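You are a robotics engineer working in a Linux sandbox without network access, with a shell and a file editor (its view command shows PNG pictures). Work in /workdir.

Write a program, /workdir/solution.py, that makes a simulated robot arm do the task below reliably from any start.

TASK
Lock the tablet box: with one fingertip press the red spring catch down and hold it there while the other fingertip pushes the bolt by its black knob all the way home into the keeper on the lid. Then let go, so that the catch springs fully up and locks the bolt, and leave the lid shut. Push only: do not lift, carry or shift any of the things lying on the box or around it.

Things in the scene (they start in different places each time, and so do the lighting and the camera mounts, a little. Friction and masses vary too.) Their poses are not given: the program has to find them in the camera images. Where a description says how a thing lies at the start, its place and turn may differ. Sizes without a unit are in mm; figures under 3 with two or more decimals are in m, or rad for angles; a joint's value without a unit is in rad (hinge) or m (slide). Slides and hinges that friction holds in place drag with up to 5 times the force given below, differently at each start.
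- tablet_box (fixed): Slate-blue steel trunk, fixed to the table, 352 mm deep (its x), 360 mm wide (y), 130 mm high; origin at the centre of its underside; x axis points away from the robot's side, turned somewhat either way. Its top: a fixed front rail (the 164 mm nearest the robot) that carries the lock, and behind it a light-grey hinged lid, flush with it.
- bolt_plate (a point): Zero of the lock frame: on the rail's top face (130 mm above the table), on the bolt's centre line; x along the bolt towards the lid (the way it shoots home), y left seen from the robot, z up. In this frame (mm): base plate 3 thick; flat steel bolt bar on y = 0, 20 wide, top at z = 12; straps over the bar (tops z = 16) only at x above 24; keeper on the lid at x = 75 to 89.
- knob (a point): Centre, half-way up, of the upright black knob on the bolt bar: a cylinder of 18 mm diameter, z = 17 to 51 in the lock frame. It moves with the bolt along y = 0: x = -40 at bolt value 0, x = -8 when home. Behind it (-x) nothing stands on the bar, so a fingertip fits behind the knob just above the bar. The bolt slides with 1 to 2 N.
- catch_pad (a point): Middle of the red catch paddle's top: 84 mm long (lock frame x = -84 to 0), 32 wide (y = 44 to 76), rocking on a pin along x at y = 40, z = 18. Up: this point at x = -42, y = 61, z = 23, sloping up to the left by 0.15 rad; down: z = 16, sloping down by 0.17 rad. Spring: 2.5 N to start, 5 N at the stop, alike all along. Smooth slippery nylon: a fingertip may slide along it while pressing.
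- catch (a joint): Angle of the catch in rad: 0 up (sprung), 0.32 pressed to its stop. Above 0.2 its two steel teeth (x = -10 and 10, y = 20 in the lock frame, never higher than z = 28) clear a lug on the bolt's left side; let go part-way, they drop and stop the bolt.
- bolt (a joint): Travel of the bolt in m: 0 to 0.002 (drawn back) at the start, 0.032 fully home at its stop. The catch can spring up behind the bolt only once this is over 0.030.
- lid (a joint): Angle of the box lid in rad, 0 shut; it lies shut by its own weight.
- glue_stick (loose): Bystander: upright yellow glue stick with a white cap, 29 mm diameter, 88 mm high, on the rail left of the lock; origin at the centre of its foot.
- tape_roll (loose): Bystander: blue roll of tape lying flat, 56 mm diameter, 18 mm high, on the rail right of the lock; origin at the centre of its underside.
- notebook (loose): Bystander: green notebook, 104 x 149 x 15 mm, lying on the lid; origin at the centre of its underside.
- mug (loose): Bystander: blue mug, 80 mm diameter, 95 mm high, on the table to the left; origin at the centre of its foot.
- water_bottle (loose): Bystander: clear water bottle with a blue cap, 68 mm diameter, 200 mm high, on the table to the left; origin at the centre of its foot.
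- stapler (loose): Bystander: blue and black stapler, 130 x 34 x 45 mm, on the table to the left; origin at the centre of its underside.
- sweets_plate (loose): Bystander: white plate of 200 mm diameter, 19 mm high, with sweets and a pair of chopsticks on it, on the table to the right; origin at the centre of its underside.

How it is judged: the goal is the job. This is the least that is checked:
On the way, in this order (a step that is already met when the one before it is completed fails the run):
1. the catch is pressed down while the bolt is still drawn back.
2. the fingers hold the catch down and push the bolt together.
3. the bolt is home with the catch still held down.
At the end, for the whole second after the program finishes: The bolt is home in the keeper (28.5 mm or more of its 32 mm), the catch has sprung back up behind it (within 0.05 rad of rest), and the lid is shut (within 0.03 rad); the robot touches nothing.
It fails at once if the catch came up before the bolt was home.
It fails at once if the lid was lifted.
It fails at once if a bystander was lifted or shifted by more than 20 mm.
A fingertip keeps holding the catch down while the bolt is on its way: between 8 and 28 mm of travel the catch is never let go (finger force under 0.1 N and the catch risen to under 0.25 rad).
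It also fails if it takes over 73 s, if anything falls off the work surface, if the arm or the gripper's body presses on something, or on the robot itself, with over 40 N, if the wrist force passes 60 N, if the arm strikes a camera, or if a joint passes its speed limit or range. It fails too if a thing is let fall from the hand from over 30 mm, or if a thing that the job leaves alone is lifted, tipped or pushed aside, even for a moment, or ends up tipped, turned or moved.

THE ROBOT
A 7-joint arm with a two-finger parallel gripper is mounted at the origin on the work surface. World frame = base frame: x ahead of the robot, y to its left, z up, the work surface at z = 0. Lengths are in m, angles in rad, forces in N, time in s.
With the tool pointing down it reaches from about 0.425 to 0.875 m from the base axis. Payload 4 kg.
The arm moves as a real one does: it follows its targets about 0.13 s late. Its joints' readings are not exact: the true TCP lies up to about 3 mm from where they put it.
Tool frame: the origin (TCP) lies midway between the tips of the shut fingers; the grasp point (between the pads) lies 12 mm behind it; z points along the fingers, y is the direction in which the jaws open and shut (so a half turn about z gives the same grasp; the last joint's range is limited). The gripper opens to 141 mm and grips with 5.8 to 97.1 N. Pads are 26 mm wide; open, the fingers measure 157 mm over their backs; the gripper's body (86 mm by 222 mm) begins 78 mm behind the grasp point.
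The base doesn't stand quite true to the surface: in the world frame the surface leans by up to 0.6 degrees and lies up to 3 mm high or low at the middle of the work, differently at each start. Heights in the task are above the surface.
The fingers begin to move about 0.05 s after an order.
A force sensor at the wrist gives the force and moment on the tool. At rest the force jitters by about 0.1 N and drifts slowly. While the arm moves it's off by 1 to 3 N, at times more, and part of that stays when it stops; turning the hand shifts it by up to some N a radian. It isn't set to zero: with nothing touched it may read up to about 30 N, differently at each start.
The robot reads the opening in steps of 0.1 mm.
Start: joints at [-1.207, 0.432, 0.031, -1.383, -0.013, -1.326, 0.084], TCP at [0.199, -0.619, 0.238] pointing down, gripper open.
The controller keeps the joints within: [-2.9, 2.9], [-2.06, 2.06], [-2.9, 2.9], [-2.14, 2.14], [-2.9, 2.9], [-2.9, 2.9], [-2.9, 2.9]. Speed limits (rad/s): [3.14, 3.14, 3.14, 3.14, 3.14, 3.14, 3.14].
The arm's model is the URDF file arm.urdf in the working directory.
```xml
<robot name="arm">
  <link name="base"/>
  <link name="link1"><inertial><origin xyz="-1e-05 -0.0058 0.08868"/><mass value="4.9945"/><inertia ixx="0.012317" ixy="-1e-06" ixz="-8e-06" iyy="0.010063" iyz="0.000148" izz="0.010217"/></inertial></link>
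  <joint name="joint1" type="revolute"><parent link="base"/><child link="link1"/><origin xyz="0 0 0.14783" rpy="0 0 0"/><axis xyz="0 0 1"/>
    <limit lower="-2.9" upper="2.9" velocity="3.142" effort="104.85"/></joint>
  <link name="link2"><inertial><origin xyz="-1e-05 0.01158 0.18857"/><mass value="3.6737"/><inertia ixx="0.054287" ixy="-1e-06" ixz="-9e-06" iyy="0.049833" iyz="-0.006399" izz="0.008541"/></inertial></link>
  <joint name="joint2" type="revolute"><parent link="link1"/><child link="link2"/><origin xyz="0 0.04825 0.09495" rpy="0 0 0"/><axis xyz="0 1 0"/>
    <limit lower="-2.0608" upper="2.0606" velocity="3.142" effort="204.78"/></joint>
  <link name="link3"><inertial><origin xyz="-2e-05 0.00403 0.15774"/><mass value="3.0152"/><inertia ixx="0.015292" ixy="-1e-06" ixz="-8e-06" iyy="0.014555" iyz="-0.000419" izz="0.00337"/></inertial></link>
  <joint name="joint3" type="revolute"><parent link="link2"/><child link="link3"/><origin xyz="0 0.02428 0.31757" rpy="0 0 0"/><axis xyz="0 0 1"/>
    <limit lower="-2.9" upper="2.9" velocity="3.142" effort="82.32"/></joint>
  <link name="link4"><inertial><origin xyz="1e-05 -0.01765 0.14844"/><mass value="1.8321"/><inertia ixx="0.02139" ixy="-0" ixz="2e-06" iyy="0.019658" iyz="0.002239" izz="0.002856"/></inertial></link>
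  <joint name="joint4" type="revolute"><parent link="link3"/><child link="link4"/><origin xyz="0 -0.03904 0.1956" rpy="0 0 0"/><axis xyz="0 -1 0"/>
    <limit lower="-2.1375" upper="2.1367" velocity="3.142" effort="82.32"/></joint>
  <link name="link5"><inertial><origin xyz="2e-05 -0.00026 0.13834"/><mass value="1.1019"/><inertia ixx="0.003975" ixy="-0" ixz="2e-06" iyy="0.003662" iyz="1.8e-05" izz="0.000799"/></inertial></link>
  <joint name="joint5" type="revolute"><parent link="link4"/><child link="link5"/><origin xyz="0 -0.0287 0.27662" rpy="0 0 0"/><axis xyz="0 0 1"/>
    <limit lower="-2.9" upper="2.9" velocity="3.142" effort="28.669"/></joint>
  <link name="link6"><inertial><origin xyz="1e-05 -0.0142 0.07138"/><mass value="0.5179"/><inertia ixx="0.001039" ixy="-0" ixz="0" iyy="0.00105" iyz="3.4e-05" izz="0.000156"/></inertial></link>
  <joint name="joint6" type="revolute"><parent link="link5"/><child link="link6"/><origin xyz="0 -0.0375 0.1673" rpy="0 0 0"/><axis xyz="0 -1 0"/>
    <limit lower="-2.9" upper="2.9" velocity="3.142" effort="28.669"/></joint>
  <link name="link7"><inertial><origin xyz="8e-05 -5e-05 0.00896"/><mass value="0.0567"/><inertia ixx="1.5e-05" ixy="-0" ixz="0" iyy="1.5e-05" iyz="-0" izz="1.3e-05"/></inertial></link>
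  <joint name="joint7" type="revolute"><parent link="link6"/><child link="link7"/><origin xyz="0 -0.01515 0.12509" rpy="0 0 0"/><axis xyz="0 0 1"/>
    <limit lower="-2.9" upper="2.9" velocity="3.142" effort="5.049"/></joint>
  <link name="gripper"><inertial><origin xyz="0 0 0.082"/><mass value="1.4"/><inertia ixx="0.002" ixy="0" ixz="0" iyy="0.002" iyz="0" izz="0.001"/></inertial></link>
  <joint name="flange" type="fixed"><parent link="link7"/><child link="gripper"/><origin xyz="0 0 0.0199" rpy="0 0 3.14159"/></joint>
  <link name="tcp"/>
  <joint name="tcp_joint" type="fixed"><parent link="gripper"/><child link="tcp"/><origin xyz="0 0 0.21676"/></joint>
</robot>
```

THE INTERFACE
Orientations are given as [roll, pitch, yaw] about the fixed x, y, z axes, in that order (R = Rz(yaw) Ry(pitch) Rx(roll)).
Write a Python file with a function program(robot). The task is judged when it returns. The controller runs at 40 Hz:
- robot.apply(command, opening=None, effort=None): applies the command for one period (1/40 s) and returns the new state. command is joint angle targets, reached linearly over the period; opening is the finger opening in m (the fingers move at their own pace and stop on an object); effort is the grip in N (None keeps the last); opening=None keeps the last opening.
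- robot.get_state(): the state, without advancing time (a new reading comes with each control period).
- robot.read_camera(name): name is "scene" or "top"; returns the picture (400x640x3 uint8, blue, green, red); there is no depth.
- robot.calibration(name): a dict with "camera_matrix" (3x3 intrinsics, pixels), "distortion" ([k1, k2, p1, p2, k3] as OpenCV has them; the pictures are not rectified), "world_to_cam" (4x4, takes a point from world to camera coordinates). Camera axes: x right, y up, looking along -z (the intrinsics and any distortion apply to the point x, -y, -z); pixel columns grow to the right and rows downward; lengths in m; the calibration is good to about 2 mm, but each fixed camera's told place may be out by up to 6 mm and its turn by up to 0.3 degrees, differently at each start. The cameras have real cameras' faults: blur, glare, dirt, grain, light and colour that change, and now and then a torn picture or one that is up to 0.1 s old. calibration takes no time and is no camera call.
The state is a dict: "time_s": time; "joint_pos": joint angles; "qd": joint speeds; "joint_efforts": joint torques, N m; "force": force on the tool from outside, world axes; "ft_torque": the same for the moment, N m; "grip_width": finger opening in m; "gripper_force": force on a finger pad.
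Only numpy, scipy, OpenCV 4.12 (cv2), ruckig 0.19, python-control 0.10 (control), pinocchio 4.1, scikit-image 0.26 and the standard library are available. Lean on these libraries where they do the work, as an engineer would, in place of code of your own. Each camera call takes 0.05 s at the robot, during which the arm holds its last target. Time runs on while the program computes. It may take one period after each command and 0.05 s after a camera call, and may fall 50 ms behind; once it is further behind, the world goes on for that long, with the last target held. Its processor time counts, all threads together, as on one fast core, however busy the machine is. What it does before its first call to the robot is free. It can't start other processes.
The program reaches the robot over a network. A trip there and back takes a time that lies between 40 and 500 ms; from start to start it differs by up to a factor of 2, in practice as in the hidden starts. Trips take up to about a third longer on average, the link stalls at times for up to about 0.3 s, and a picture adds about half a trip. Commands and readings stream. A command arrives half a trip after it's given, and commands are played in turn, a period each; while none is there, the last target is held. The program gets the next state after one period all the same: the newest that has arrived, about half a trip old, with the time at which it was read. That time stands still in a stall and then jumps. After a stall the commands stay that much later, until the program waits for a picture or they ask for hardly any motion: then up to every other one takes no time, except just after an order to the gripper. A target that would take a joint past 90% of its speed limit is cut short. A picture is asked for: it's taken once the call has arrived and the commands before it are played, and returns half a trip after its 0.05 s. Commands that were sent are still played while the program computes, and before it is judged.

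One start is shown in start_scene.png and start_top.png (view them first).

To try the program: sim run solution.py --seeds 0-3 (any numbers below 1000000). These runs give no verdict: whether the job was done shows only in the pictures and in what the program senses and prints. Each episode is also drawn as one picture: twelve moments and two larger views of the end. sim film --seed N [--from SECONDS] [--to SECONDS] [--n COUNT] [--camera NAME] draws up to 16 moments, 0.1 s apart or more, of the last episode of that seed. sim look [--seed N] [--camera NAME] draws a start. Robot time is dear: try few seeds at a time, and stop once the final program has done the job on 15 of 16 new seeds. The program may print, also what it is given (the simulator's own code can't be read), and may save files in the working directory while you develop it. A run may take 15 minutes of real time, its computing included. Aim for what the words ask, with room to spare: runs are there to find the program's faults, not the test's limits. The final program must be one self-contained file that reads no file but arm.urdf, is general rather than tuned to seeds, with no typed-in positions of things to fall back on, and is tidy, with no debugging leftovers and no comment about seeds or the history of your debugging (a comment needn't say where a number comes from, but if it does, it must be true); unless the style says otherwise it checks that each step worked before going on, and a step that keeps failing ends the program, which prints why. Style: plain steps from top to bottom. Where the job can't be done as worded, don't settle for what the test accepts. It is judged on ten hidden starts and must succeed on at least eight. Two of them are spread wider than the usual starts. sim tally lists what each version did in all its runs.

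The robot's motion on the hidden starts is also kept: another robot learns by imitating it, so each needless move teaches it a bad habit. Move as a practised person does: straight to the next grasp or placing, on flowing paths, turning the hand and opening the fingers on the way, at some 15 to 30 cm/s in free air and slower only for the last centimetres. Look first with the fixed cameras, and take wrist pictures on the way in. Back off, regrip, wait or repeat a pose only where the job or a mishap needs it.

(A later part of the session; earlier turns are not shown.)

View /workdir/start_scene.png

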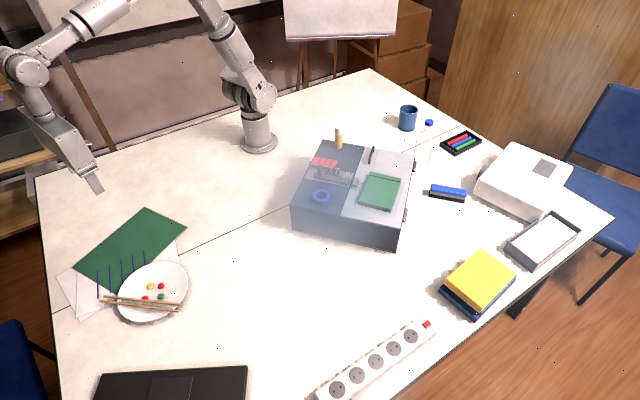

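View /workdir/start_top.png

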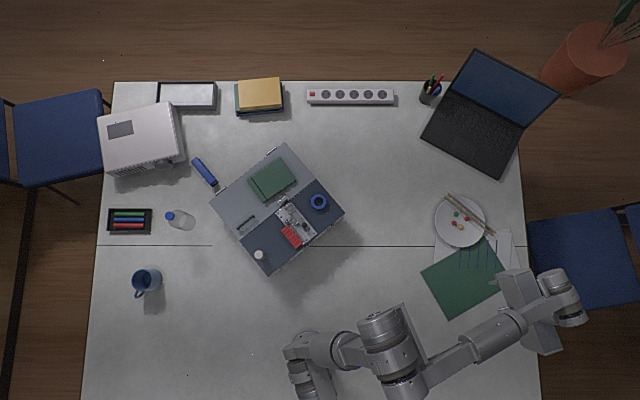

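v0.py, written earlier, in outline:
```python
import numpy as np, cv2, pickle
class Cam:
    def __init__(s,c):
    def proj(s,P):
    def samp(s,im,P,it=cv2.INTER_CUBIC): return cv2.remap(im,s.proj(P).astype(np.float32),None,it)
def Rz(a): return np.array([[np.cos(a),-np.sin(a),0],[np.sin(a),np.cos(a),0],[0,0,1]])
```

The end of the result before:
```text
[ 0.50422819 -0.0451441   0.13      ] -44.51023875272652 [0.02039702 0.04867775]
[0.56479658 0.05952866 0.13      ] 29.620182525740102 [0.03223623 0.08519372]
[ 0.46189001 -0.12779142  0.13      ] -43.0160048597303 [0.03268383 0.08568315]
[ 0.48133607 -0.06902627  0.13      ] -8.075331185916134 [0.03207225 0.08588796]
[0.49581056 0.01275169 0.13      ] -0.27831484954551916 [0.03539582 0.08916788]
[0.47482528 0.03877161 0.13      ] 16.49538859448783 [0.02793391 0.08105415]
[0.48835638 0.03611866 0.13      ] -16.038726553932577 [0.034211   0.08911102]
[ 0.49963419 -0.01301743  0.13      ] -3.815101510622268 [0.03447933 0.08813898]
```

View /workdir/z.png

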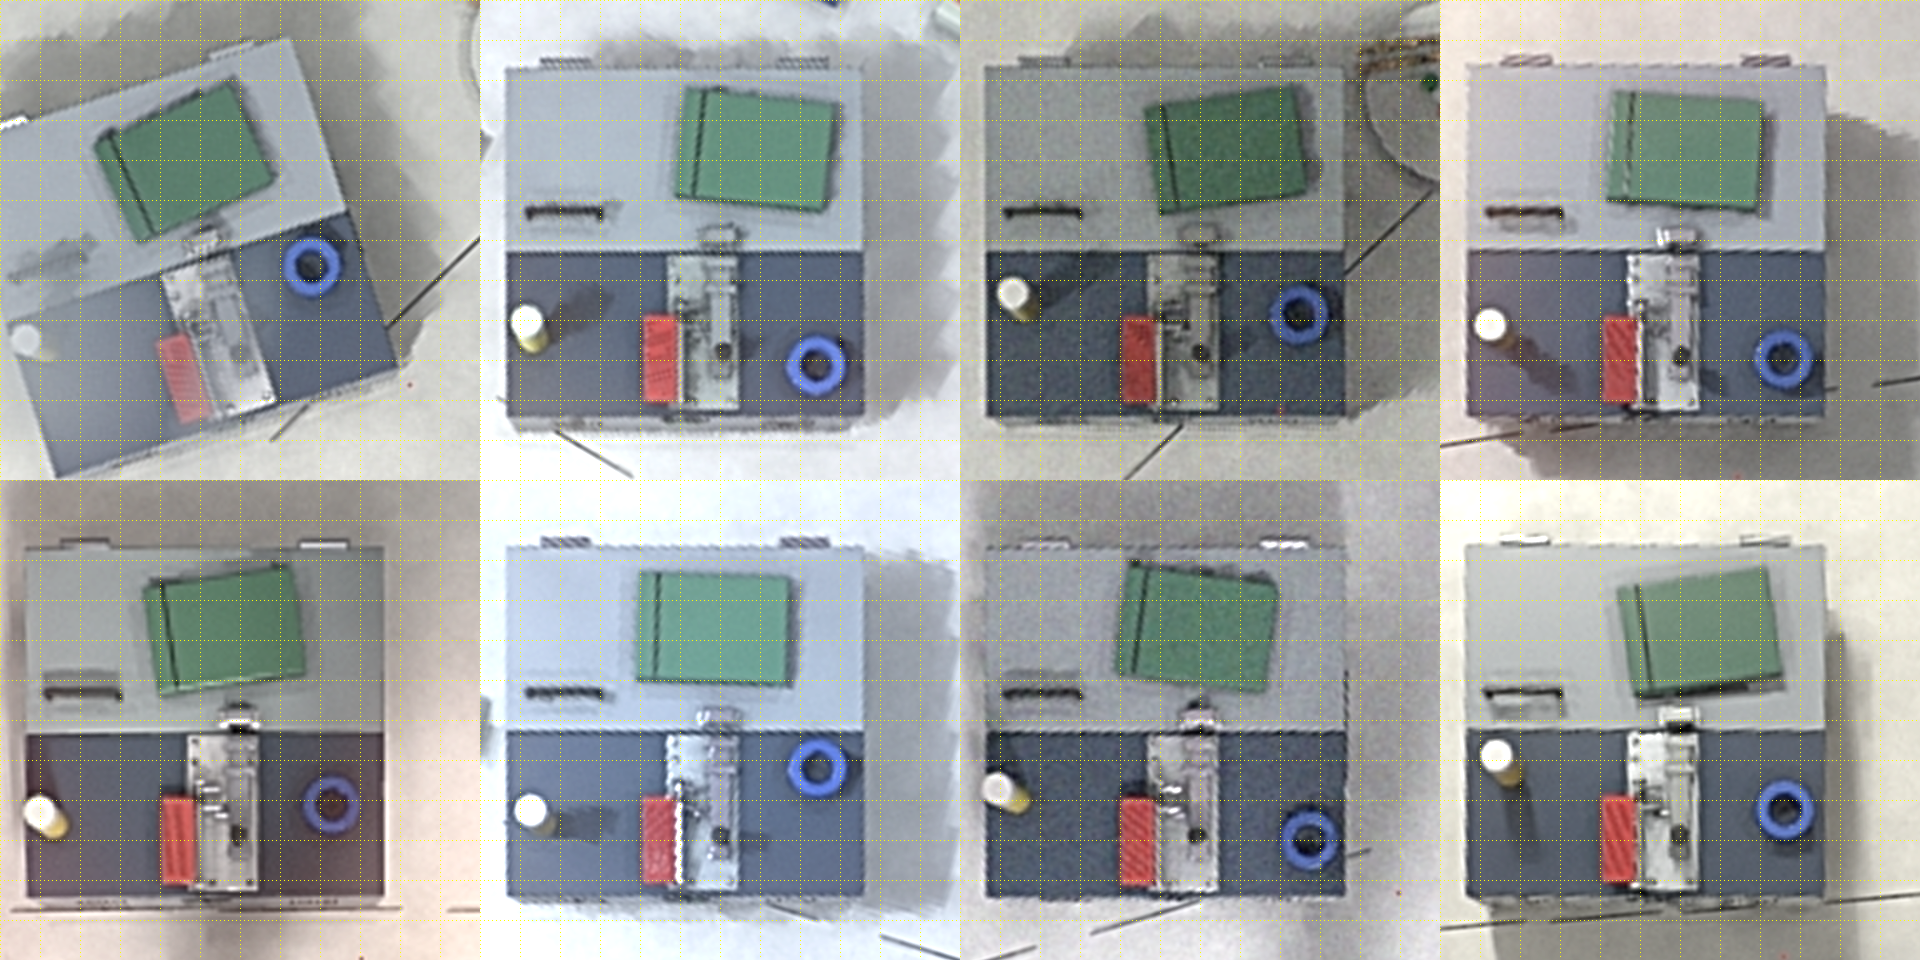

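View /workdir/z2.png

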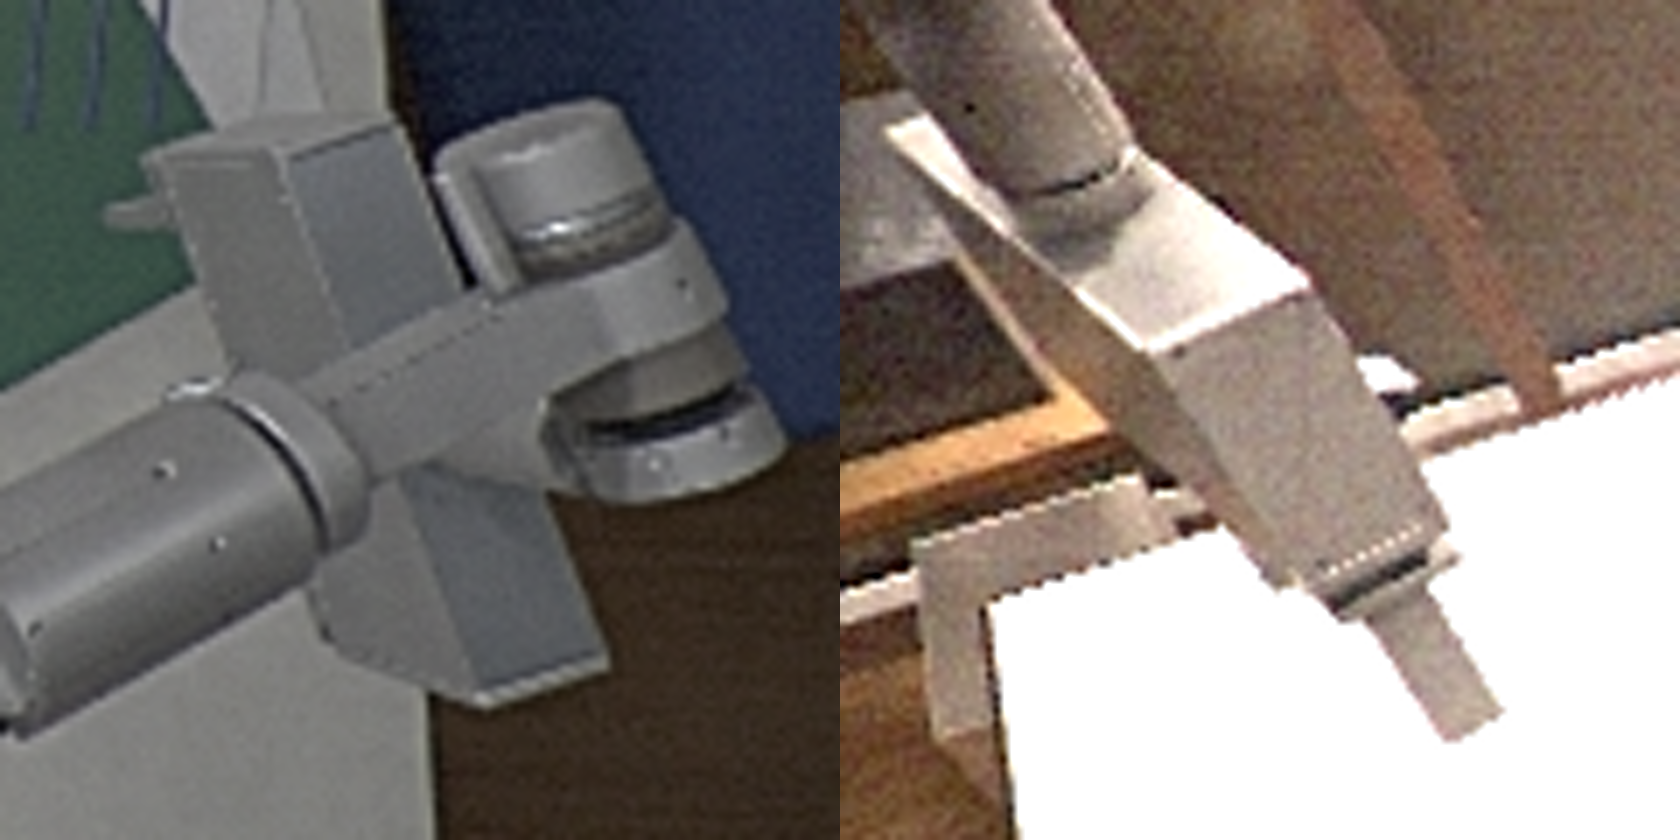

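```bash
cd /workdir; cat > v1.py <<'E'
import numpy as np, cv2, pickle, time, sys, glob
from scipy.optimize import least_squares
from scipy.spatial.transform import Rotation as Rot
from scipy.ndimage import gaussian_filter1d, map_coordinates
from v0 import Cam,Rz
cv2.setNumThreads(1)
X0,XS,X1,Y0,Y1=-.096,.068,.256,-.145,.215
def feats(im):
    im=im.astype(np.float32);return np.dstack([im.mean(2),im[...,2]-im[...,1]])
def coarse(cam,im):
    c=.005
    X,Y=np.meshgrid(np.arange(.05,1.05,c),np.arange(-.65,.65,c),indexing='ij')
    def hp(f): return f-cv2.GaussianBlur(f,(0,0),4)
    v=hp(feats(cam.samp(im,np.dstack([X,Y,X*0+.14]))))
    n=48;g=np.arange(-n,n+1)*c;U,V=np.meshgrid(g,g,indexing='ij');best=[]
    for a in np.radians(np.arange(-80,81,4)):
        x=np.cos(a)*U+np.sin(a)*V;y=-np.sin(a)*U+np.cos(a)*V
        t=np.zeros(U.shape+(2,),np.float32)
        t[(x>X0)&(x<XS)&(y>Y0)&(y<Y1)&((y<-.019)|(y>.052)),0]=-1
        t[(x>-.084)&(x<0)&(y>.044)&(y<.076),1]=2
        _,s,_,(j,i)=cv2.minMaxLoc(cv2.matchTemplate(v,hp(t),cv2.TM_CCORR_NORMED));best.append((s,X[i+n,j+n],Y[i+n,j+n],a))
    return max(best)
def model(eye):
    E=[]
    def add(name,a,b,ch=0):
        a=np.array(a);b=np.array(b);n=max(1,round(np.linalg.norm(b-a)/.035))
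        for k in range(n): E.append((name,a+(b-a)*(k+.1)/n,a+(b-a)*(k+.9)/n,ch))
    add('front',(X0,Y0,0),(X0,-.03,0));add('front',(X0,.09,0),(X0,Y1,0))
    add('seam',(XS,Y0,0),(XS,-.03,0));add('seam',(XS,.06,0),(XS,Y1,0));add('back',(X1,Y0,0),(X1,Y1,0))
    for nm,y in(('R',Y0),('L',Y1)):
        add('rail'+nm,(X0,y,0),(XS,y,0));add('lid'+nm,(XS,y,0),(X1,y,0))
    add('plateR',(-.09,-.019,.002),(.064,-.019,.002));add('plateL',(.02,.052,.002),(.064,.052,.002))
    p=[(-.084,.044,.0205),(0,.044,.0205),(0,.076,.025),(-.084,.076,.025)]
    for k in range(4): add('pad%d'%k,p[k],p[(k+1)%4],1)
    if eye[0]>X1+.2: add('botB',(X1,Y0,-.13),(X1,Y1,-.13))
    if eye[1]<Y0-.2: add('botR',(X0,Y0,-.13),(X1,Y0,-.13))
    return [np.array(z) for z in zip(*E)]
def toworld(p,P): return Rot.from_euler('xyz',p[3:6]).apply(P)+p[:3]
def view(cam,e,P): return cam.proj(Rot.from_rotvec(e[3:6]).apply(P-cam.c)+cam.c+e[:3])
def measure(f,a,b,ch,reach):
    t=b-a;n=np.stack([-t[:,1],t[:,0]],1);n/=np.linalg.norm(n,axis=1)[:,None]
    s=np.arange(-reach-1.5,reach+1.51,.25);u=np.linspace(0,1,10)
    px=a[:,None,None]+u[None,:,None,None]*t[:,None,None]+s[None,None,:,None]*n[:,None,None]
    pr=cv2.remap(f,px.reshape(-1,len(s),2).astype(np.float32),None,cv2.INTER_LINEAR).reshape(len(a),10,len(s),2).mean(1)[np.arange(len(a)),:,ch]
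    g=gaussian_filter1d(pr,2.5,order=1,axis=1);G=abs(g);k=G[:,6:-6].argmax(1)+6;r=np.arange(len(a))
    l,m,h=G[r,k-1],G[r,k],G[r,k+1];ok=(m>l)&(m>h)&(m>.6)
    off=s[k]+.25*.5*(h-l)/np.maximum(2*m-l-h,1e-6)*ok
    return (a+b)/2+off[:,None]*n,n*np.sign(g[r,k])[:,None],ok
def fit(cams,fs,p0,sig,sz=.002):
    nc=len(cams);p=np.r_[p0,np.zeros(7*nc)]
    for reach in(4,2,1.5):
        obs=[]
        for i,(cam,f) in enumerate(zip(cams,fs)):
            nm,A,B,ch=model(Rz(p[5]).T@(cam.c-p[:3]));e=p[6+7*i:13+7*i]
            m,n,ok=measure(f,view(cam,e,toworld(p,A)),view(cam,e,toworld(p,B)),ch,reach)
            obs.append((nm[ok],(A+B)[ok]/2,m[ok],n[ok],ch[ok],(B-A)[ok]))
        def res(p):
            r=[]
            for i,(nm,M,m,n,ch,_) in enumerate(obs):
                e=p[6+7*i:13+7*i];d=(((view(cams[i],e,toworld(p,M))-m)*n).sum(1)-e[6]*(ch==0))/.4
                r+=[np.sign(d)*np.sqrt(np.log1p(d*d)),e/sig]
            return np.concatenate(r+[[(p[2]-.13)/sz,p[3]/.005,p[4]/.005]])
        S=least_squares(res,p,x_scale='jac',max_nfev=15);p=S.x
    return p,obs,np.sqrt(np.diag(np.linalg.inv(S.jac.T@S.jac)))
if __name__=="__main__":
  np.set_printoptions(precision=1,suppress=True,linewidth=160);RES={};out=[]
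  for fn in sorted(glob.glob('data/s*.pkl')):
    d=pickle.load(open(fn,'rb'));cams=[Cam(d[n]['cal']) for n in('top','scene')];ims=[d[n]['im'][0] for n in('top','scene')];fs=[feats(i) for i in ims]
    t=time.time();s,x,y,a=coarse(cams[0],ims[0]);t1=time.time()-t
    p0=np.array([x,y,.13,0,0,a]);sig=np.r_[[.003]*3,[.0025]*3,.3]
    p,obs,sd=fit(cams,fs,p0,sig);t2=time.time()-t
    tight=np.r_[[1e-5]*6,.3]
    pt=fit(cams[:1],fs[:1],p[:6],tight,1e-5)[0];ps=fit(cams[1:],fs[1:],p[:6],tight,1e-5)[0]
    print(fn,round(s,2),round(t1,2),round(t2,2),p[:3]*1e3,np.degrees(p[3:6]),'sd',sd[:3]*1e3,'coarse',(p0-p[:6])[[0,1,5]]*1e3,'top-scene',(pt-ps)[[0,1,5]]*1e3,'bloom',p[[12,19]])
    for i,(nm,M,m,n,ch,T) in enumerate(obs):
        e=p[6+7*i:13+7*i];q=view(cams[i],e,toworld(p,M));N=np.abs(np.cross(T,[0,0,1]));N/=np.linalg.norm(N,axis=1)[:,None]
        g=((view(cams[i],e,toworld(p,M+N*.001))-q)*n).sum(1);r=(((m-q)*n).sum(1)+e[6]*(ch==0))/g
        for k in set(nm): RES.setdefault((i,str(k)),[]).append(np.median(r[nm==k]))
        c=view(cams[i],e,toworld(p,np.array([[.08,.035,-.02]])))[0].astype(int)-80
        z=cv2.resize(ims[i][c[1]:c[1]+160,c[0]:c[0]+160],None,fx=3,fy=3,interpolation=cv2.INTER_CUBIC)
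        for u,w in zip(q,m): cv2.circle(z,tuple(((u-c)*3+1.5).astype(int).tolist()),2,(0,255,0),-1);cv2.circle(z,tuple(((w-c)*3+1.5).astype(int).tolist()),1,(0,0,255),-1)
        out.append(z)
  for k in sorted(RES): print(k,np.array(RES[k]))
  cv2.imwrite('z.png',cv2.vconcat([cv2.hconcat(out[i:i+4]) for i in range(0,16,4)]))
E
OMP_NUM_THREADS=1 python3 v1.py
```

View /workdir/z.png

```text
data/s0.pkl 0.36 0.14 0.28 [504.4 -37.9 129.6] [  0.1   0.3 -26.5] sd [2.9 3.  1.6] coarse [  5.6  -2.1 -26.4] top-scene [15.6 -4.1  0.8] bloom [-0.3 -0.1]
data/s1.pkl 0.41 0.14 0.28 [566.4  58.6 125. ] [ 0.4  0.4 29.7] sd [3.  3.  1.7] coarse [ -1.4   1.4 -30.4] top-scene [-9.6  9.5  0. ] bloom [-0.3 -0.1]
data/s2.pkl 0.45 0.14 0.27 [ 457.2 -125.5  127.2] [  0.3  -0.1 -42.7] sd [2.9 3.  1.6] coarse [  2.8   0.5 -22. ] top-scene [ 4.5 -2.  -7.2] bloom [-0.2 -0.3]
data/s3.pkl 0.41 0.14 0.26 [477.8 -64.3 126.4] [ 0.  -0.2 -8. ] sd [3.  3.  1.7] coarse [ 2.2 -5.7  0.1] top-scene [  0.1  -1.1 -12.5] bloom [-0.2 -0.1]
data/s4.pkl 0.54 0.14 0.26 [494.   16.1 128. ] [ 0.2  0.2 -0. ] sd [2.9 3.  1.7] coarse [ 1.  -1.1  0.2] top-scene [ 5.5 -3.9 -4.2] bloom [-0.2 -0.2]
data/s5.pkl 0.44 0.14 0.28 [473.1  40.6 127. ] [ 0.3  0.  16.7] sd [3.  3.  1.7] coarse [  1.9  -0.6 -12.9] top-scene [-1.7  2.5 -6.2] bloom [-0.1 -0.2]
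data/s6.pkl 0.49 0.14 0.28 [486.4  39.5 128.5] [ -0.1  -0.1 -16. ] sd [3.  3.  1.7] coarse [ 3.6 -4.5 -0.6] top-scene [-0.3 -2.5  2.2] bloom [-0.3 -0.2]
data/s7.pkl 0.44 0.14 0.27 [496.1  -8.5 128.4] [ 0.3  0.1 -3.9] sd [2.9 3.  1.7] coarse [ 3.9 -6.5 -1.4] top-scene [ 3.9 -6.   4. ] bloom [-0.2 -0. ]
(0, 'back') [-1.8 -1.4 -2.7 -0.2 -2.3 -0.5 -3.4 -0.8]
(0, 'front') [ 0.9  0.1  0.5 -0.5  0.5 -0.3 -0.1 -0.3]
(0, 'lidL') [ 0.5 -0.2 -0.2 -0.9 -0.6 -0.8  0.7  0.3]
(0, 'lidR') [-0.2  0.   0.2  0.  -0.4  0.5 -0.9  0.1]
(0, 'pad0') [ 0.1 -0.2  0.5  0.2 -0.   0.3 -0.2 -0.5]
(0, 'pad1') [0.2 0.7 1.2 0.5 0.9 0.2 0.5 0. ]
(0, 'pad2') [0.7 1.  1.2 0.9 1.1 0.7 0.8 0.5]
(0, 'pad3') [-1.6 -1.5 -1.1 -1.3 -1.8 -1.4 -1.8 -1.8]
(0, 'plateL') [2.1 1.5 1.3 1.8 1.  1.3 1.6 1.4]
(0, 'plateR') [-0.1 -0.4 -0.1  0.2  0.5  0.3 -0.4 -0.1]
(0, 'railL') [-0.5 -0.7 -0.5 -0.6 -0.6 -0.7 -0.9 -1.1]
(0, 'railR') [-0.1  0.4  0.2  0.3  0.4  0.1  0.8  0.3]
(0, 'seam') [0.4 1.1 1.  1.6 0.2 1.7 0.3 1.2]
(1, 'back') [ 6.6 -1.1 -0.5  0.1 -0.3 -0.8 -0.1  0.3]
(1, 'botB') [-0.8  1.1 -2.1  0.3  2.8 -1.7 -1.2]
(1, 'botR') [0.6 0.4 1.5 0.5]
(1, 'front') [ 0.  -0.3  0.2  1.2 -0.2  0.   0.8  0.3]
(1, 'lidL') [-0.3  0.2  0.8  0.3  0.1  2.3 -0.7  0.8]
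(1, 'lidR') [-0.3 -2.2  0.3  0.1 -0.7 -1.9  0.  -1.5]
(1, 'pad0') [-0.1 -0.9 -1.7 -0.1  1.3 -0.8  1.  -0.9]
(1, 'pad1') [-0.3  0.8  0.6  2.1  0.9 -0.1  3.7  1.6]
(1, 'pad2') [ 0.2  0.1 -0.2  0.   0.8  0.8  3.1  0.1]
(1, 'pad3') [-1.4 -1.  -2.3  0.1 -1.9 -2.5  1.4 -0.9]
(1, 'plateL') [1.2 2.8 0.2 1.1 2.5 3.9 3.5 1.1]
(1, 'plateR') [ 0.2  0.5 -1.8  0.8  0.2  0.2  0.6  0.7]
(1, 'railL') [ 1.  -0.3 -1.9 -0.2 -1.1 -1.3  0.5 -0.1]
(1, 'railR') [-0.1 -0.5  1.  -1.3 -3.4 -0.2 -1.3 -4. ]
(1, 'seam') [ 0.9  2.9  0.2  0.6  0.5  0.8 -0.1  1. ]
```

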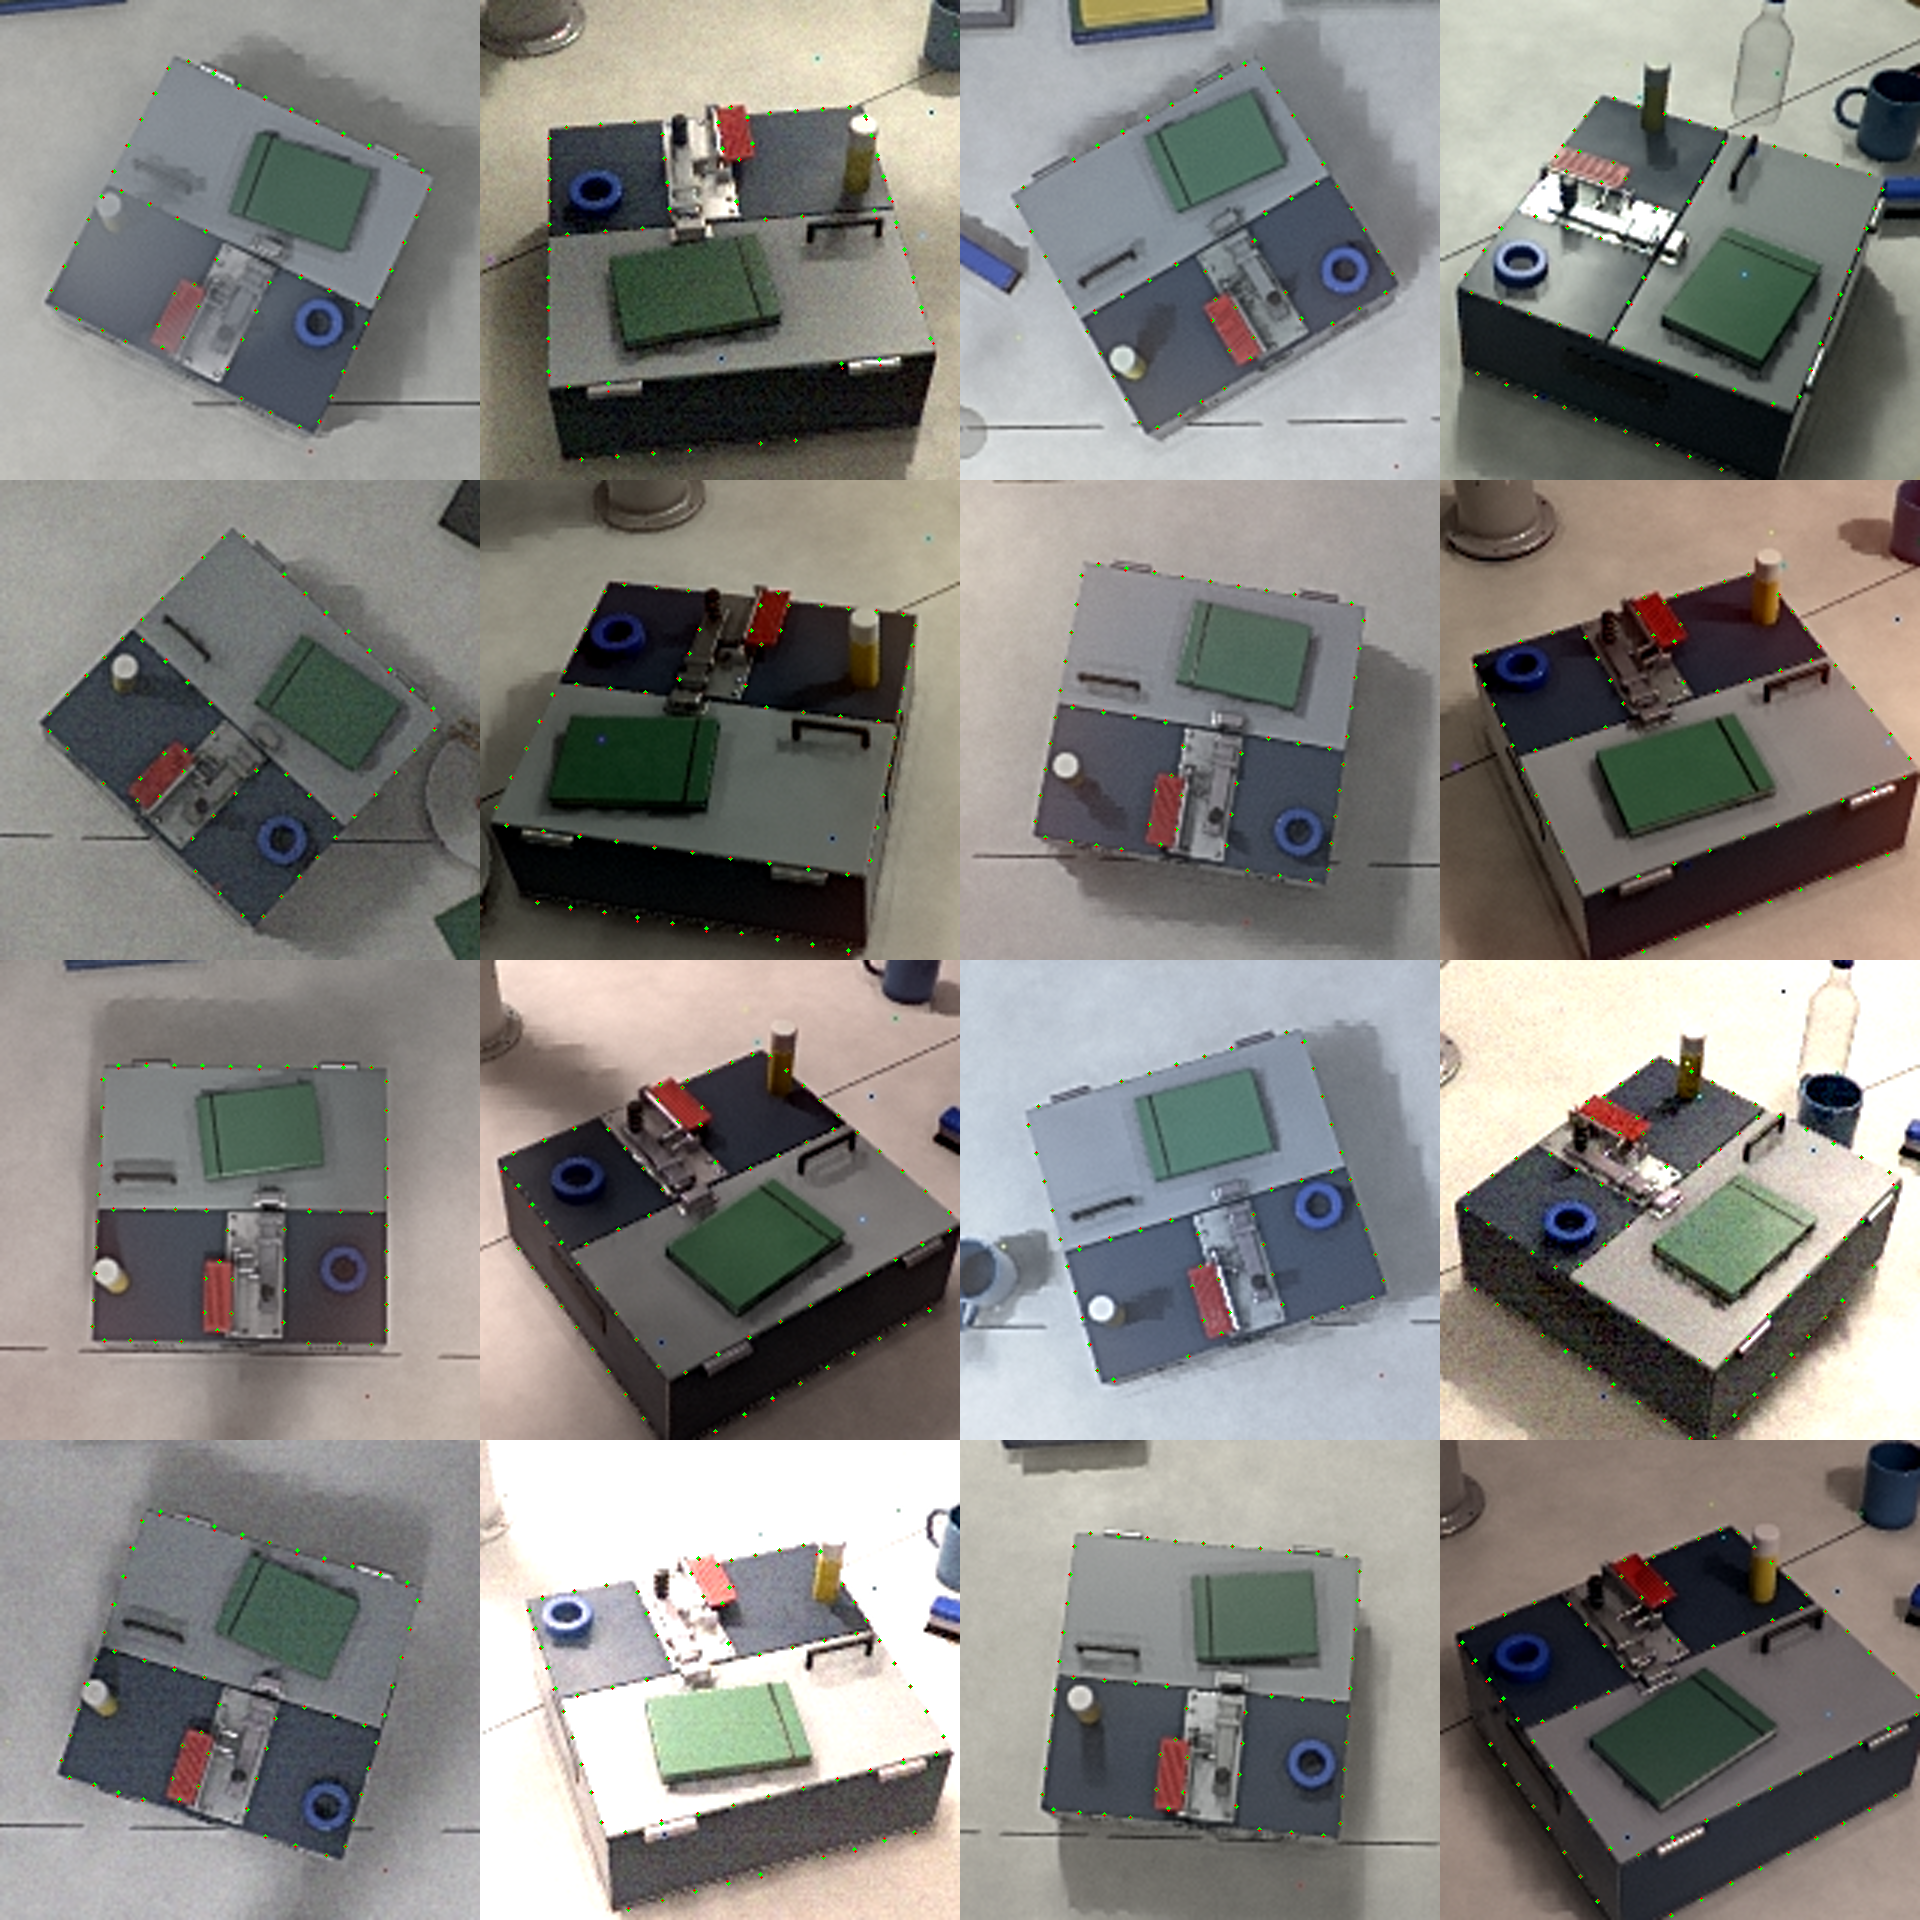

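```bash
cd /workdir; cat > head.py <<'E'
"""Lock the tablet box: the left fingertip holds the catch down, the right one pushes the bolt home."""
import cv2
import numpy as np
import pinocchio as pin
from ruckig import InputParameter, Ruckig, Trajectory
from scipy.interpolate import BSpline
from scipy.ndimage import gaussian_filter1d
from scipy.optimize import least_squares
from scipy.spatial.transform import Rotation, Slerp

DT = 1 / 40

# Shape of the box and its lock, in the lock frame (m).
BOX_HEIGHT = 0.130
FRONT, SEAM, BACK = -0.096, 0.069, 0.256
RIGHT, LEFT = -0.1455, 0.2145
PLATE_RIGHT, PLATE_LEFT = -0.0195, 0.053
PADDLE = np.array([[-0.084, 0.044, 0.0205], [0, 0.044, 0.0205], [0, 0.076, 0.025], [-0.084, 0.076, 0.025]])


class Failure(Exception):
    """A step did not work."""


# ---------------------------------------------------------------- vision

class View:
    """One picture, as brightness and redness, with its camera's calibration."""

    def __init__(self, robot, name):
        calibration = robot.calibration(name)
        self.matrix = np.array(calibration["camera_matrix"])
        self.distortion = np.array(calibration["distortion"])
        to_camera = np.diag([1, -1, -1, 1]) @ np.array(calibration["world_to_cam"])
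        self.rotation = to_camera[:3, :3]
        self.eye = -self.rotation.T @ to_camera[:3, 3]
        picture = robot.read_camera(name).astype(np.float32)
        self.channels = cv2.transform(picture, np.array([[1 / 3, 1 / 3, 1 / 3], [0, -1, 1]]))

    def project(self, points, error=np.zeros(6)):
        """Pixels of world points; error is a shift and a turn on top of the calibration."""
        turn = cv2.Rodrigues(error[3:6])[0]
        local = ((points - self.eye) @ turn.T + error[:3]) @ self.rotation.T
        pixels = cv2.projectPoints(local.reshape(-1, 3), np.zeros(3), np.zeros(3), self.matrix, self.distortion)[0]
        return pixels.reshape(points.shape[:-1] + (2,))

    def sample(self, pixels):
        return cv2.remap(self.channels, pixels.astype(np.float32), None, cv2.INTER_LINEAR)


def to_world(pose, points):
    """Lock-frame points in the world; pose is x, y, z, roll, pitch, yaw."""
    return np.asarray(points) @ pin.rpy.rpyToMatrix(*pose[3:6]).T + pose[:3]


def search_lock(view):
    """Rough lock pose: match the dark rail and the red paddle, at every turn, in a plan view."""
    def detail(image):
        return image - cv2.GaussianBlur(image, (0, 0), 4)

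    cell, half = 0.005, 48
    wx, wy = np.mgrid[0.05:1.1:cell, -0.65:0.65:cell]
    plan = detail(view.sample(view.project(np.dstack([wx, wy, np.full_like(wx, BOX_HEIGHT)]))))
    u, v = np.mgrid[-half:half + 1, -half:half + 1] * cell
    matches = []
    for yaw in np.radians(np.arange(-80, 81, 4)):
        x, y = np.cos(yaw) * u + np.sin(yaw) * v, np.cos(yaw) * v - np.sin(yaw) * u
        rail = (x > FRONT) & (x < SEAM) & (y > RIGHT) & (y < LEFT) & ((y < PLATE_RIGHT) | (y > PLATE_LEFT))
        paddle = (x > PADDLE[0, 0]) & (x < PADDLE[2, 0]) & (y > PADDLE[0, 1]) & (y < PADDLE[2, 1])
        template = detail(np.dstack([-1.0 * rail, 2.0 * paddle]).astype(np.float32))
        _, score, _, (col, row) = cv2.minMaxLoc(cv2.matchTemplate(plan, template, cv2.TM_CCORR_NORMED))
        matches.append((score, wx[row + half, 0], wy[0, col + half], yaw))
    _, x, y, yaw = max(matches)
    return np.array([x, y, BOX_HEIGHT, 0, 0, yaw])


def model_edges(view, pose):
    """Short pieces of the edges this camera can see: starts, ends and the channel each shows in."""
    lines = [((BACK, RIGHT, 0), (BACK, LEFT, 0), 0),
             ((-0.090, PLATE_RIGHT, 0.002), (0.064, PLATE_RIGHT, 0.002), 0),
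             ((0.020, PLATE_LEFT, 0.002), (0.064, PLATE_LEFT, 0.002), 0)]
    for x in (FRONT, SEAM):
        lines += [((x, RIGHT, 0), (x, -0.03, 0), 0), ((x, 0.09, 0), (x, LEFT, 0), 0)]
    for y in (RIGHT, LEFT):
        lines += [((FRONT, y, 0), (SEAM, y, 0), 0), ((SEAM, y, 0), (BACK, y, 0), 0)]
    lines += [(PADDLE[k - 1], PADDLE[k], 1) for k in range(4)]
    eye = (view.eye - pose[:3]) @ pin.rpy.rpyToMatrix(*pose[3:6])
    if eye[0] > BACK + 0.2:
        lines.append(((BACK, RIGHT, -BOX_HEIGHT), (BACK, LEFT, -BOX_HEIGHT), 0))
    if eye[1] < RIGHT - 0.2:
        lines.append(((FRONT, RIGHT, -BOX_HEIGHT), (BACK, RIGHT, -BOX_HEIGHT), 0))
    pieces = []
    for start, end, channel in lines:
        span = np.subtract(end, start)
        count = max(1, round(np.linalg.norm(span) / 0.035))
        pieces += [(start + span * (k + 0.1) / count, start + span * (k + 0.9) / count, channel) for k in range(count)]
    return [np.array(column) for column in zip(*pieces)]


def measure_edges(view, pose, error, reach):
    """Find the picture's edge within reach pixels of each model piece.

    Returns the model points, the pixels found, the normals (dark to bright) and the channels.
    """
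    starts, ends, channels = model_edges(view, pose)
    a, b = view.project(to_world(pose, starts), error), view.project(to_world(pose, ends), error)
    normals = (b - a)[:, ::-1] * [-1, 1] / np.linalg.norm(b - a, axis=1, keepdims=True)
    step, rim = 0.25, 6
    across = np.arange(-reach / step - rim, reach / step + rim + 1) * step
    pixels = np.linspace(a, b, 10)[:, :, None] + across[:, None] * normals[:, None]
    rows = np.arange(len(a))
    profiles = np.mean([view.sample(p) for p in pixels], axis=0)[rows, :, channels]
    slopes = gaussian_filter1d(profiles, 2.5, order=1, axis=1)
    best = abs(slopes)[:, rim:-rim].argmax(axis=1) + rim
    before, peak, after = (abs(slopes[rows, best + k]) for k in (-1, 0, 1))
    found = (peak > before) & (peak > after) & (peak > 0.6)
    offsets = across[best] + step / 2 * (after - before) / np.maximum(2 * peak - before - after, 1e-6)
    seen = (a + b) / 2 + offsets[:, None] * normals
    normals *= np.sign(slopes[rows, best])[:, None]
    return ((starts + ends) / 2)[found], seen[found], normals[found], channels[found]


def fit_lock(views, pose):
    """Fit the box's edges in all views at once, letting each camera be out as far as is likely.

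    Returns the lock pose, each camera's error and the share of the edges that fit in each view.
    """
    camera_spread = np.array([0.003] * 3 + [0.0025] * 3 + [0.3])  # shift, turn, bloom of bright areas in pixels
    surface_spread = np.array([0.002, 0.005, 0.005])              # height, roll, pitch

    def misfits(x):
        for view, error, (points, seen, normals, channels) in zip(views, x[6:].reshape(-1, 7), edges):
            gap = view.project(to_world(x, points), error) - seen
            yield (gap * normals).sum(axis=1) - error[6] * (channels == 0)

    def residuals(x):
        pixels = np.concatenate(list(misfits(x))) / 0.4
        return np.concatenate([np.sign(pixels) * np.sqrt(np.log1p(pixels ** 2)),
                               (x[6:].reshape(-1, 7) / camera_spread).ravel(),
                               (x[2:5] - [BOX_HEIGHT, 0, 0]) / surface_spread])

    x = np.concatenate([pose, np.zeros(7 * len(views))])
    for reach in (5, 3, 1.5):
        edges = [measure_edges(view, x, error, reach) for view, error in zip(views, x[6:].reshape(-1, 7))]
        x = least_squares(residuals, x, x_scale="jac", max_nfev=15).x
    shares = [np.sum(abs(m) < 0.7) / len(model_edges(view, x)[0]) for view, m in zip(views, misfits(x))]
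    return x[:6], x[6:].reshape(-1, 7), shares

E
cat > exp_tail.py <<'E'
import pickle
class Arm:
    def __init__(s, robot):
        s.model=pin.buildModelFromUrdf("arm.urdf");s.data=s.model.createData();s.tcp=s.model.getFrameId("tcp")
        s.robot=robot;s.state=robot.get_state();s.q=np.array(s.state["joint_pos"]);s.log=[];s.pics=[];s.phase=0
    def fk(s,q):
        pin.framesForwardKinematics(s.model,s.data,q);return s.data.oMf[s.tcp].copy()
    def ik(s,p,R,q):
        for _ in range(50):
            T=s.fk(q);e=np.r_[p-T.translation,pin.log3(R@T.rotation.T)]
            if abs(e).max()<1e-6:break
            J=pin.computeFrameJacobian(s.model,s.data,q,s.tcp,pin.LOCAL_WORLD_ALIGNED);w=np.array([1,1,.1,1,1,1,1])
            d=w*(np.linalg.pinv(J*w)@e);q=q+d/max(1,abs(d).max()/.2)
        return q
    def go(s,p,R,op=None):
        s.q=s.ik(p,R,s.q);s.state=s.robot.apply(s.q,opening=op);st=s.state
        s.log.append(np.r_[s.phase,st['time_s'],(p-s.pose[:3])@s.L,(s.fk(st['joint_pos']).translation-s.pose[:3])@s.L,st['force']@s.L,st['ft_torque']@s.L,st['grip_width'],st['gripper_force']])
    def pic(s):
        im={n:s.robot.read_camera(n) for n in('scene','top')};s.pics.append((im,s.robot.get_state()))
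def program(robot):
    arm=Arm(robot)
    views=[View(robot,n) for n in("top","scene")]
    pose,err,sh=fit_lock(views,search_lock(views[0]));print(pose,sh)
    L=pin.rpy.rpyToMatrix(*pose[3:]);arm.L=L;arm.pose=pose
    R=L@pin.rpy.rpyToMatrix(-.09,0,0)@np.diag([-1,1,-1]);T=arm.fk(arm.q)
    print(T)
    if T.rotation[:,0]@T.translation>0: R=R@np.diag([-1,-1,1])
    p=np.array([-.075,.0315,.042]);goal=to_world(pose,p);st=T.translation;over=np.r_[goal[:2],st[2]];d=(st-over)/np.linalg.norm(st-over)
    path=BSpline([0,0,0,1,2,3,3,3],[st,over+d*.12,over,(over+2*goal)/3,goal],2)(np.linspace(0,3,400));S=np.r_[0,np.cumsum(np.linalg.norm(np.diff(path,axis=0)*[1,1,2.5],axis=1))]
    i=InputParameter(1);i.target_position=[S[-1]];i.target_velocity=[.0125];i.max_velocity=[.29];i.max_acceleration=[.5];i.max_jerk=[2.5];tr=Trajectory(1);Ruckig(1).calculate(i,tr)
    sl=Slerp([0,1],Rotation.from_matrix([T.rotation,R]))
    for t in np.arange(DT,tr.duration,DT):
        u=tr.at_time(t)[0][0];k=min(1,u/(S[-1]-.12));arm.go(np.array([np.interp(u,S,c) for c in path.T]),sl(k*k*(3-2*k)).as_matrix(),.055)
    F=lambda n=3:np.mean([l[8:11] for l in arm.log[-n:]],0)
    arm.phase=1;k=0
    while p[2]>.005:
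        p[2]-=.005*DT;arm.go(to_world(pose,p),R);k+=1
        if k==30:f0=F(6)
        if k>30 and (F()-f0)[2]>8:break
    arm.phase=2
    for k in range(25):arm.go(to_world(pose,p),R)
    arm.pic();arm.phase=3
    while p[0]<-.015:
        p[0]+=(.02 if p[0]<-.04 else .006)*DT;arm.go(to_world(pose,p),R)
        if (F()-f0)[0]<-16:break
    arm.phase=4
    for k in range(25):arm.go(to_world(pose,p),R)
    arm.pic();arm.phase=5
    for k in range(60):
        p[2]+=min(.08,k*.002)*DT;p[0]-=.01*DT;arm.go(to_world(pose,p),R)
    for k in range(15):arm.go(to_world(pose,p),R)
    arm.pic()
    pickle.dump(dict(log=np.array(arm.log),pics=arm.pics,pose=pose,err=err,cal={n:robot.calibration(n) for n in("top","scene")}),open("data/e%03d.pkl"%(pose[0]*1e3),"wb"))
E
cat head.py exp_tail.py > exp.py; sim run exp.py --seeds 0-1; ls data pics; python3 -c "import matplotlib"
```

```text
seed 0: ran (17.16 s, 0.25 s of it while the program computed)
  peaks (forces smoothed over 0.04 s; joint_speed as a share of its limit): {'wrist_N': 38.52, 'joint_speed': 0.23}
  printed:
    [ 0.50292227 -0.03698786  0.12921518  0.00441768  0.00419398 -0.46197583] [np.float64(0.9454545454545454), np.float64(0.9692307692307692)]
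      R =
       0.308262   -0.951293  0.00394723
        -0.9513   -0.308252  0.00293808
    -0.00157823  -0.0046607   -0.999988
      p =  0.202903 -0.617141  0.238102
seed 1: ran (17.27 s, 0.28 s of it while the program computed)
  peaks (forces smoothed over 0.04 s; joint_speed as a share of its limit): {'wrist_N': 44.67, 'joint_speed': 0.24}
  printed:
    [0.56613868 0.0592261  0.12486998 0.00702728 0.00788041 0.5199039 ] [np.float64(0.9818181818181818), np.float64(0.9846153846153847)]
      R =
       0.304047   -0.952654  0.00250933
      -0.952642   -0.304026  0.00648902
    -0.00541889 -0.00436346   -0.999976
      p =  0.199145 -0.616375  0.236051
seed 0 drawn, picture: /workdir/pics/film_10_0.png
seed 1 drawn, picture: /workdir/pics/film_10_1.png
2 run
data:
e502.pkl
e566.pkl
s0.pkl
s1.pkl
s2.pkl
s3.pkl
s4.pkl
s5.pkl
s6.pkl
s7.pkl

pics:
film_10_0.png
film_10_1.png
```

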